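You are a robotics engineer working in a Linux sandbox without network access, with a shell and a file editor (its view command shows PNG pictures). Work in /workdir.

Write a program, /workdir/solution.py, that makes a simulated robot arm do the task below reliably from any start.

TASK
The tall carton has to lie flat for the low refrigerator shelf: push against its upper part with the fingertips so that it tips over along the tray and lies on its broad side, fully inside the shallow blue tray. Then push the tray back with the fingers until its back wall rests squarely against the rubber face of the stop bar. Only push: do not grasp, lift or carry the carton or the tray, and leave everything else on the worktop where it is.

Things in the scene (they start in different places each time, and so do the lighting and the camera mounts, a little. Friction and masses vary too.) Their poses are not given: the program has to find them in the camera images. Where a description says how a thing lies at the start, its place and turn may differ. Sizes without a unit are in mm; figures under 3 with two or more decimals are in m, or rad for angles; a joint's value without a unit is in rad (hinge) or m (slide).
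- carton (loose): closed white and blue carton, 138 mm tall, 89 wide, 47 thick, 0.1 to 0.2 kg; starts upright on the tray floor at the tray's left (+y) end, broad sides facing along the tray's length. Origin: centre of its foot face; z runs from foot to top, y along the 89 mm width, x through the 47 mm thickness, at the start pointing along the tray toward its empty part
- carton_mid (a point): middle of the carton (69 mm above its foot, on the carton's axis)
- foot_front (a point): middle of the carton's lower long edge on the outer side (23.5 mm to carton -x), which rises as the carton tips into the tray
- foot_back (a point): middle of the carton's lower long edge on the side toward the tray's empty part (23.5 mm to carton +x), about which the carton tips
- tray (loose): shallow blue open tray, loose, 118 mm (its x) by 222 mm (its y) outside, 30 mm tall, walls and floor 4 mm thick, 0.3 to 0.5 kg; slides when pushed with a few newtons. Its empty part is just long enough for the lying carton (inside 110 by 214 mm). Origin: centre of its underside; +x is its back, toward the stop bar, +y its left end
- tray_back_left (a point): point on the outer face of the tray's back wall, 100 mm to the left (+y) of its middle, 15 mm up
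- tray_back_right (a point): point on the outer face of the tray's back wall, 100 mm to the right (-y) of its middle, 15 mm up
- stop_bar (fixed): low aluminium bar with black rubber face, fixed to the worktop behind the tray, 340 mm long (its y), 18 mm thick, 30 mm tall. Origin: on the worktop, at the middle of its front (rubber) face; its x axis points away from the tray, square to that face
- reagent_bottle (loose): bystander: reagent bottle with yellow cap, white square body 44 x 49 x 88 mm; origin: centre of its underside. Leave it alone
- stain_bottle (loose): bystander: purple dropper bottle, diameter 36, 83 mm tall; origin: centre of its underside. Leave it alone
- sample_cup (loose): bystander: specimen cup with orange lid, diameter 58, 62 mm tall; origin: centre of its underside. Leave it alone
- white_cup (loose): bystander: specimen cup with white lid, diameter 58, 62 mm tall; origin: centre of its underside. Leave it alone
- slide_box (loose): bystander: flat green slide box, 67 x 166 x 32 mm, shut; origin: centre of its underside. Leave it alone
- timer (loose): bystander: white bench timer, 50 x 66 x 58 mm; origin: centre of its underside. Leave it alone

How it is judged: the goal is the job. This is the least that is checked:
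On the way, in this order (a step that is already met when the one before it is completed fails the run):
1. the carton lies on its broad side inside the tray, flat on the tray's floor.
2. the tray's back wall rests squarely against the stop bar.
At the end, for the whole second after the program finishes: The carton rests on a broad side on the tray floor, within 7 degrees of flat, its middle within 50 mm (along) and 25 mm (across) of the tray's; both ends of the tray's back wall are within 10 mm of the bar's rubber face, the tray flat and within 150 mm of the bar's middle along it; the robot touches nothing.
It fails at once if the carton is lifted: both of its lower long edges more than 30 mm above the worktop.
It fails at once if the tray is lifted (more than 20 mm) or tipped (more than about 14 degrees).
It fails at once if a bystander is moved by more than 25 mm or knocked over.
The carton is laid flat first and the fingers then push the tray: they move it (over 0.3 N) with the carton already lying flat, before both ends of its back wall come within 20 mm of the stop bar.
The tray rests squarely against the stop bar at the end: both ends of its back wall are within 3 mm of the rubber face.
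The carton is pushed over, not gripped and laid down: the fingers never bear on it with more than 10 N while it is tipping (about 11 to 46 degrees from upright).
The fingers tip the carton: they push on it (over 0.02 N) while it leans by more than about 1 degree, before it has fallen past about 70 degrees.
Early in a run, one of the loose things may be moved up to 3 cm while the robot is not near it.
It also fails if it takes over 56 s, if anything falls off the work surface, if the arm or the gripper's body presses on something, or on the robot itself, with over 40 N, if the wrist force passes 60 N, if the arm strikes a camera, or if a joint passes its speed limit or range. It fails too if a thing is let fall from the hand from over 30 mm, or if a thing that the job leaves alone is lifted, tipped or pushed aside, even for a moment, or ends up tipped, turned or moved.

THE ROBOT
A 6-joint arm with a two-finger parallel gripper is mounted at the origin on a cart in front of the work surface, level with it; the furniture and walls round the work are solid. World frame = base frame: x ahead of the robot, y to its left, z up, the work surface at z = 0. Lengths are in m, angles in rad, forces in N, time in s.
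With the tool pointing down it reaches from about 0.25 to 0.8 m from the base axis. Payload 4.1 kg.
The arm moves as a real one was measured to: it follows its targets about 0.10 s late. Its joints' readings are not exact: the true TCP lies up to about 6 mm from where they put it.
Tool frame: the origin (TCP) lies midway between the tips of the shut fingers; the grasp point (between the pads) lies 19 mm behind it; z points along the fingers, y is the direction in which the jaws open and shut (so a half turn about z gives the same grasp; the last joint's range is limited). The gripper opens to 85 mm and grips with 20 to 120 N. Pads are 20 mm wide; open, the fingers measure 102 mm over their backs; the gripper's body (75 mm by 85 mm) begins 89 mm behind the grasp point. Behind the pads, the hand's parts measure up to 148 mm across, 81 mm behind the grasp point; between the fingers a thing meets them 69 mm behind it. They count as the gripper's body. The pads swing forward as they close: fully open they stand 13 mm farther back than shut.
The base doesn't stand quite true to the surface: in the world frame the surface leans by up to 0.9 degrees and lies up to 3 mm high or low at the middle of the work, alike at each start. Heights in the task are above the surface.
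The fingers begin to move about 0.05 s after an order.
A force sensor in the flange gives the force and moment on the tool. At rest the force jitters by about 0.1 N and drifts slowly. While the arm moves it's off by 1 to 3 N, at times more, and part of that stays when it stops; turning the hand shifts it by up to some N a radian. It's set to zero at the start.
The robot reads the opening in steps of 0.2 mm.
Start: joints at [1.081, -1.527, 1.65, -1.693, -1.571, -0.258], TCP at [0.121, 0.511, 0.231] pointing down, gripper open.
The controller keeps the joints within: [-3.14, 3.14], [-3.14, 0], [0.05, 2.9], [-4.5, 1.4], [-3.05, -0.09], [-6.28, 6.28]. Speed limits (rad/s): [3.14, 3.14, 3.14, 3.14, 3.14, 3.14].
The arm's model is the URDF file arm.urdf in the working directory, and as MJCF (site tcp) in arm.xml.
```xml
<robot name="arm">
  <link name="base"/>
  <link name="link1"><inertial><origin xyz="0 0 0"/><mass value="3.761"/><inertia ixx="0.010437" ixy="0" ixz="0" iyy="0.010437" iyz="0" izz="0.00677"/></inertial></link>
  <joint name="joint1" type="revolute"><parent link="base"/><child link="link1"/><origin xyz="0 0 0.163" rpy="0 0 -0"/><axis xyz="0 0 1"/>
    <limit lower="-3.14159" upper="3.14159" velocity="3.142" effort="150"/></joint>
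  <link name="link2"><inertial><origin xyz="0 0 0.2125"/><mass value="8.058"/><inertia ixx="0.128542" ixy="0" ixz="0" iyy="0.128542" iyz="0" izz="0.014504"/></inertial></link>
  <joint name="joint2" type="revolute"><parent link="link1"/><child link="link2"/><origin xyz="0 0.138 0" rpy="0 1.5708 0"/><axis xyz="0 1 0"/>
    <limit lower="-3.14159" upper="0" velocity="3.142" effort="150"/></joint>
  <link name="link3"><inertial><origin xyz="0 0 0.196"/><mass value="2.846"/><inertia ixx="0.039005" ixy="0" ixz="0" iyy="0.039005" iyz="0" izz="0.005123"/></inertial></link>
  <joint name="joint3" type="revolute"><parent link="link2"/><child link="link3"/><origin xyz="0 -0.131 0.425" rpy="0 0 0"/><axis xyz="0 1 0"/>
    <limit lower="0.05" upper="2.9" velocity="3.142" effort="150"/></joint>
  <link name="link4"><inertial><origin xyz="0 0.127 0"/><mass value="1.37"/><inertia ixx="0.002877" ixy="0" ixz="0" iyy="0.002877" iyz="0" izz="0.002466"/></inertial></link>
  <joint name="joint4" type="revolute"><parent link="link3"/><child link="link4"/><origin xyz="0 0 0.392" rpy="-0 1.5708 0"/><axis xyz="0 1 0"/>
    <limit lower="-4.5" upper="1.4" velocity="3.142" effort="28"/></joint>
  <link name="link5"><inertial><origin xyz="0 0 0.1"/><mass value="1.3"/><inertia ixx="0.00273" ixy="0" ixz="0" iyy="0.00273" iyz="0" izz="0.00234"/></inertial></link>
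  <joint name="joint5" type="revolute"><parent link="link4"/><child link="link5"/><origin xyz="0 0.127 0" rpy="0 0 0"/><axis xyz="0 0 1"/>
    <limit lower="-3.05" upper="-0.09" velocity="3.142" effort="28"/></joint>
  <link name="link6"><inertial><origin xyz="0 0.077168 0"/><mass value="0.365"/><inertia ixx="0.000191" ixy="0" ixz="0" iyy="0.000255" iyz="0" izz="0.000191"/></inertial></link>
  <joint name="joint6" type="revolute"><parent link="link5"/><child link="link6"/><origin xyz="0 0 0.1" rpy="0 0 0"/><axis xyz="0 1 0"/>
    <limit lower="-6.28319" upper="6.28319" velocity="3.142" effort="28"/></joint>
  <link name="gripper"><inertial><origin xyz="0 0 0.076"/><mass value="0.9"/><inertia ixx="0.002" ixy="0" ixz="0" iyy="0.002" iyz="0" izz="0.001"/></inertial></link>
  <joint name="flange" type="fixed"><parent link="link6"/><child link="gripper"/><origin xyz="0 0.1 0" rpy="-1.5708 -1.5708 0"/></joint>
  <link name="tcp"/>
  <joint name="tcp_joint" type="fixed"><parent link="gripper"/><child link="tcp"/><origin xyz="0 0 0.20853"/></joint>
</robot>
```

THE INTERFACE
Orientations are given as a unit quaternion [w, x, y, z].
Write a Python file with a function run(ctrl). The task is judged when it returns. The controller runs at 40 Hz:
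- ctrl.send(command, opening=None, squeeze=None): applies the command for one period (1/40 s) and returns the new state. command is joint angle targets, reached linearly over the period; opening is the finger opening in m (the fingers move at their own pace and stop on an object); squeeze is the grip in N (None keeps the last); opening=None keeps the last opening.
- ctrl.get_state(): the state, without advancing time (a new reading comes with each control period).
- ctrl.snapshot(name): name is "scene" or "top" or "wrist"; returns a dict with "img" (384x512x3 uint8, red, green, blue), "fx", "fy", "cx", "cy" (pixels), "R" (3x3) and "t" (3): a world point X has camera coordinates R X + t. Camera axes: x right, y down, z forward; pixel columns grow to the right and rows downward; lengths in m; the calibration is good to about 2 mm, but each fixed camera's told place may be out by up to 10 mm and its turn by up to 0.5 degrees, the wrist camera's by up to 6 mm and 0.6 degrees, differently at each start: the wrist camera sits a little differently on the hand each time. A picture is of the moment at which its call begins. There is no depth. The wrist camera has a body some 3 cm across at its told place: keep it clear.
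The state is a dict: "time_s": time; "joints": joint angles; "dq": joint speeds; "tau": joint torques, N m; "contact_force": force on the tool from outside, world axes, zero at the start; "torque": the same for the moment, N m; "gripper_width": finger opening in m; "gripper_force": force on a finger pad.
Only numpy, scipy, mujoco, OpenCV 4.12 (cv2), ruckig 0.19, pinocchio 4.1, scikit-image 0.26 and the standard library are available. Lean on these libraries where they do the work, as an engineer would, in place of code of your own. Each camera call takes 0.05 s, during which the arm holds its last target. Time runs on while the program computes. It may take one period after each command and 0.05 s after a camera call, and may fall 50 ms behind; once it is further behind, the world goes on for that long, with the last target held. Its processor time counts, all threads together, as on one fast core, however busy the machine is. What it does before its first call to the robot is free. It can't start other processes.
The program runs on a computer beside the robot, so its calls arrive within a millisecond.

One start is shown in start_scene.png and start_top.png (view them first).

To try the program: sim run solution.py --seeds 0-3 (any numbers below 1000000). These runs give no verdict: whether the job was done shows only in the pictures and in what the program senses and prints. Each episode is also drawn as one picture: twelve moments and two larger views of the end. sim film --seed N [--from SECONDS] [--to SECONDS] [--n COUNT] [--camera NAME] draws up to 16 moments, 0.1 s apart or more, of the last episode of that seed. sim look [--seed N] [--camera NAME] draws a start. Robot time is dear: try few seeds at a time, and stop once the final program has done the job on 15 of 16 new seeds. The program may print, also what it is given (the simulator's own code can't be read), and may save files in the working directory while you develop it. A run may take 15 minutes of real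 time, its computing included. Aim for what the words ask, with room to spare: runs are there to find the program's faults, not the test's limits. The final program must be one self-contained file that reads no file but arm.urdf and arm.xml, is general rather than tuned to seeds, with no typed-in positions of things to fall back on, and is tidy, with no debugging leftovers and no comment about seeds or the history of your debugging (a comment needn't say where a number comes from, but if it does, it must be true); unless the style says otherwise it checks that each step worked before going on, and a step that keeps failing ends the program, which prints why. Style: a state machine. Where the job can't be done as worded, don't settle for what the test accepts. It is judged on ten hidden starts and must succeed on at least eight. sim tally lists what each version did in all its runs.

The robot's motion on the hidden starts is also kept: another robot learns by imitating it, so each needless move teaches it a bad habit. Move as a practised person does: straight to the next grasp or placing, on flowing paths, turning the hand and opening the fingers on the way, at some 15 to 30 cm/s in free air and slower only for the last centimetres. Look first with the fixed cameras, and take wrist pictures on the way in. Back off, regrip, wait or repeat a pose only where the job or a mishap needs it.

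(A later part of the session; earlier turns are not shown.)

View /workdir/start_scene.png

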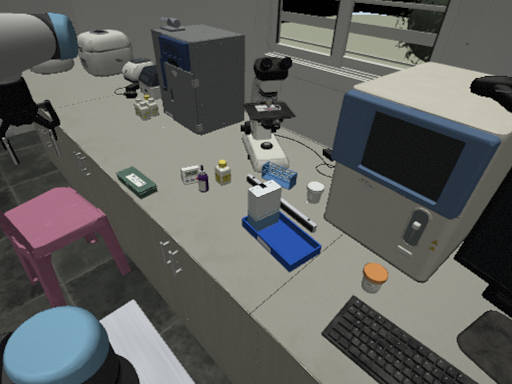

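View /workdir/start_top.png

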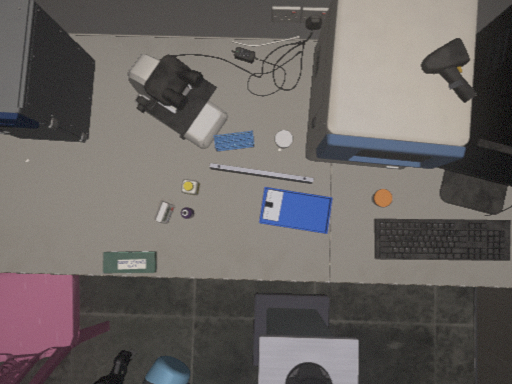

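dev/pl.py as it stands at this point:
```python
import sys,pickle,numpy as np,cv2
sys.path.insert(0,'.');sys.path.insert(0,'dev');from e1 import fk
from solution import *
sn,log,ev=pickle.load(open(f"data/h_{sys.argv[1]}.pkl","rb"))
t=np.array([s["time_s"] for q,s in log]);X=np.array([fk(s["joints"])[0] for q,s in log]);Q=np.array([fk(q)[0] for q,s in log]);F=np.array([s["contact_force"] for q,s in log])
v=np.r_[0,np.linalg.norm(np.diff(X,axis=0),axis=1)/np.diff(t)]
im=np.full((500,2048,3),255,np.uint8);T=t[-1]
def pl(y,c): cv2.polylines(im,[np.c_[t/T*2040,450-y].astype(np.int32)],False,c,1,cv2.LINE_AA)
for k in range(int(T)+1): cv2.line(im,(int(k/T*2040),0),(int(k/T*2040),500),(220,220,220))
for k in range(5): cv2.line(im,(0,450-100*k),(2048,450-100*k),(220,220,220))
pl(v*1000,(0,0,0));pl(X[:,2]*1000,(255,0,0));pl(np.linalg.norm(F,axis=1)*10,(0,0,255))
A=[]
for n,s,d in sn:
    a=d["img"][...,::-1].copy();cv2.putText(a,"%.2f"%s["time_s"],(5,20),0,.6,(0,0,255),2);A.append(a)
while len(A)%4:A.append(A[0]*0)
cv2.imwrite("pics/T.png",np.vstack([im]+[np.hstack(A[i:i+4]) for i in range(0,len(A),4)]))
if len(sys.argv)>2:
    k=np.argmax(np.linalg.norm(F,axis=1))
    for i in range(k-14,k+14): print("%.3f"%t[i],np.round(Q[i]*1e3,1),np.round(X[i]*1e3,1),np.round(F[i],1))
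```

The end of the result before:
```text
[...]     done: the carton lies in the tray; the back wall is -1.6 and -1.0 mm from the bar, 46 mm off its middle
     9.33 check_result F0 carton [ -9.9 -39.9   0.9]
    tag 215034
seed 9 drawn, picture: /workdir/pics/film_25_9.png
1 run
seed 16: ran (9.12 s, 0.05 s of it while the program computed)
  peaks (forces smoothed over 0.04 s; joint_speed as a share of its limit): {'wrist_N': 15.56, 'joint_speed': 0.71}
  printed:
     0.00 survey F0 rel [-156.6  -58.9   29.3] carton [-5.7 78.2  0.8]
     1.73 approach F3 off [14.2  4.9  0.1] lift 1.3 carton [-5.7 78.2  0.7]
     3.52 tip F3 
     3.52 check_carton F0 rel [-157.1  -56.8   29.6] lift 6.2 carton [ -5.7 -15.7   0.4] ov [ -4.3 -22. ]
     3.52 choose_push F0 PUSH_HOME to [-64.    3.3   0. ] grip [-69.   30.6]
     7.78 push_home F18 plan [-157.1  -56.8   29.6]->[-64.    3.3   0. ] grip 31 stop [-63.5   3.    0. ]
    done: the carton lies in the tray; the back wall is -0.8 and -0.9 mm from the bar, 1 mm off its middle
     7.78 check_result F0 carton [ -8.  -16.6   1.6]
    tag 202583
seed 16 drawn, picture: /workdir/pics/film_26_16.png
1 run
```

View /workdir/pics/film_23_15.png

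```bash
cd /workdir; python3 dev/pl.py 214977
```

View /workdir/pics/T.png

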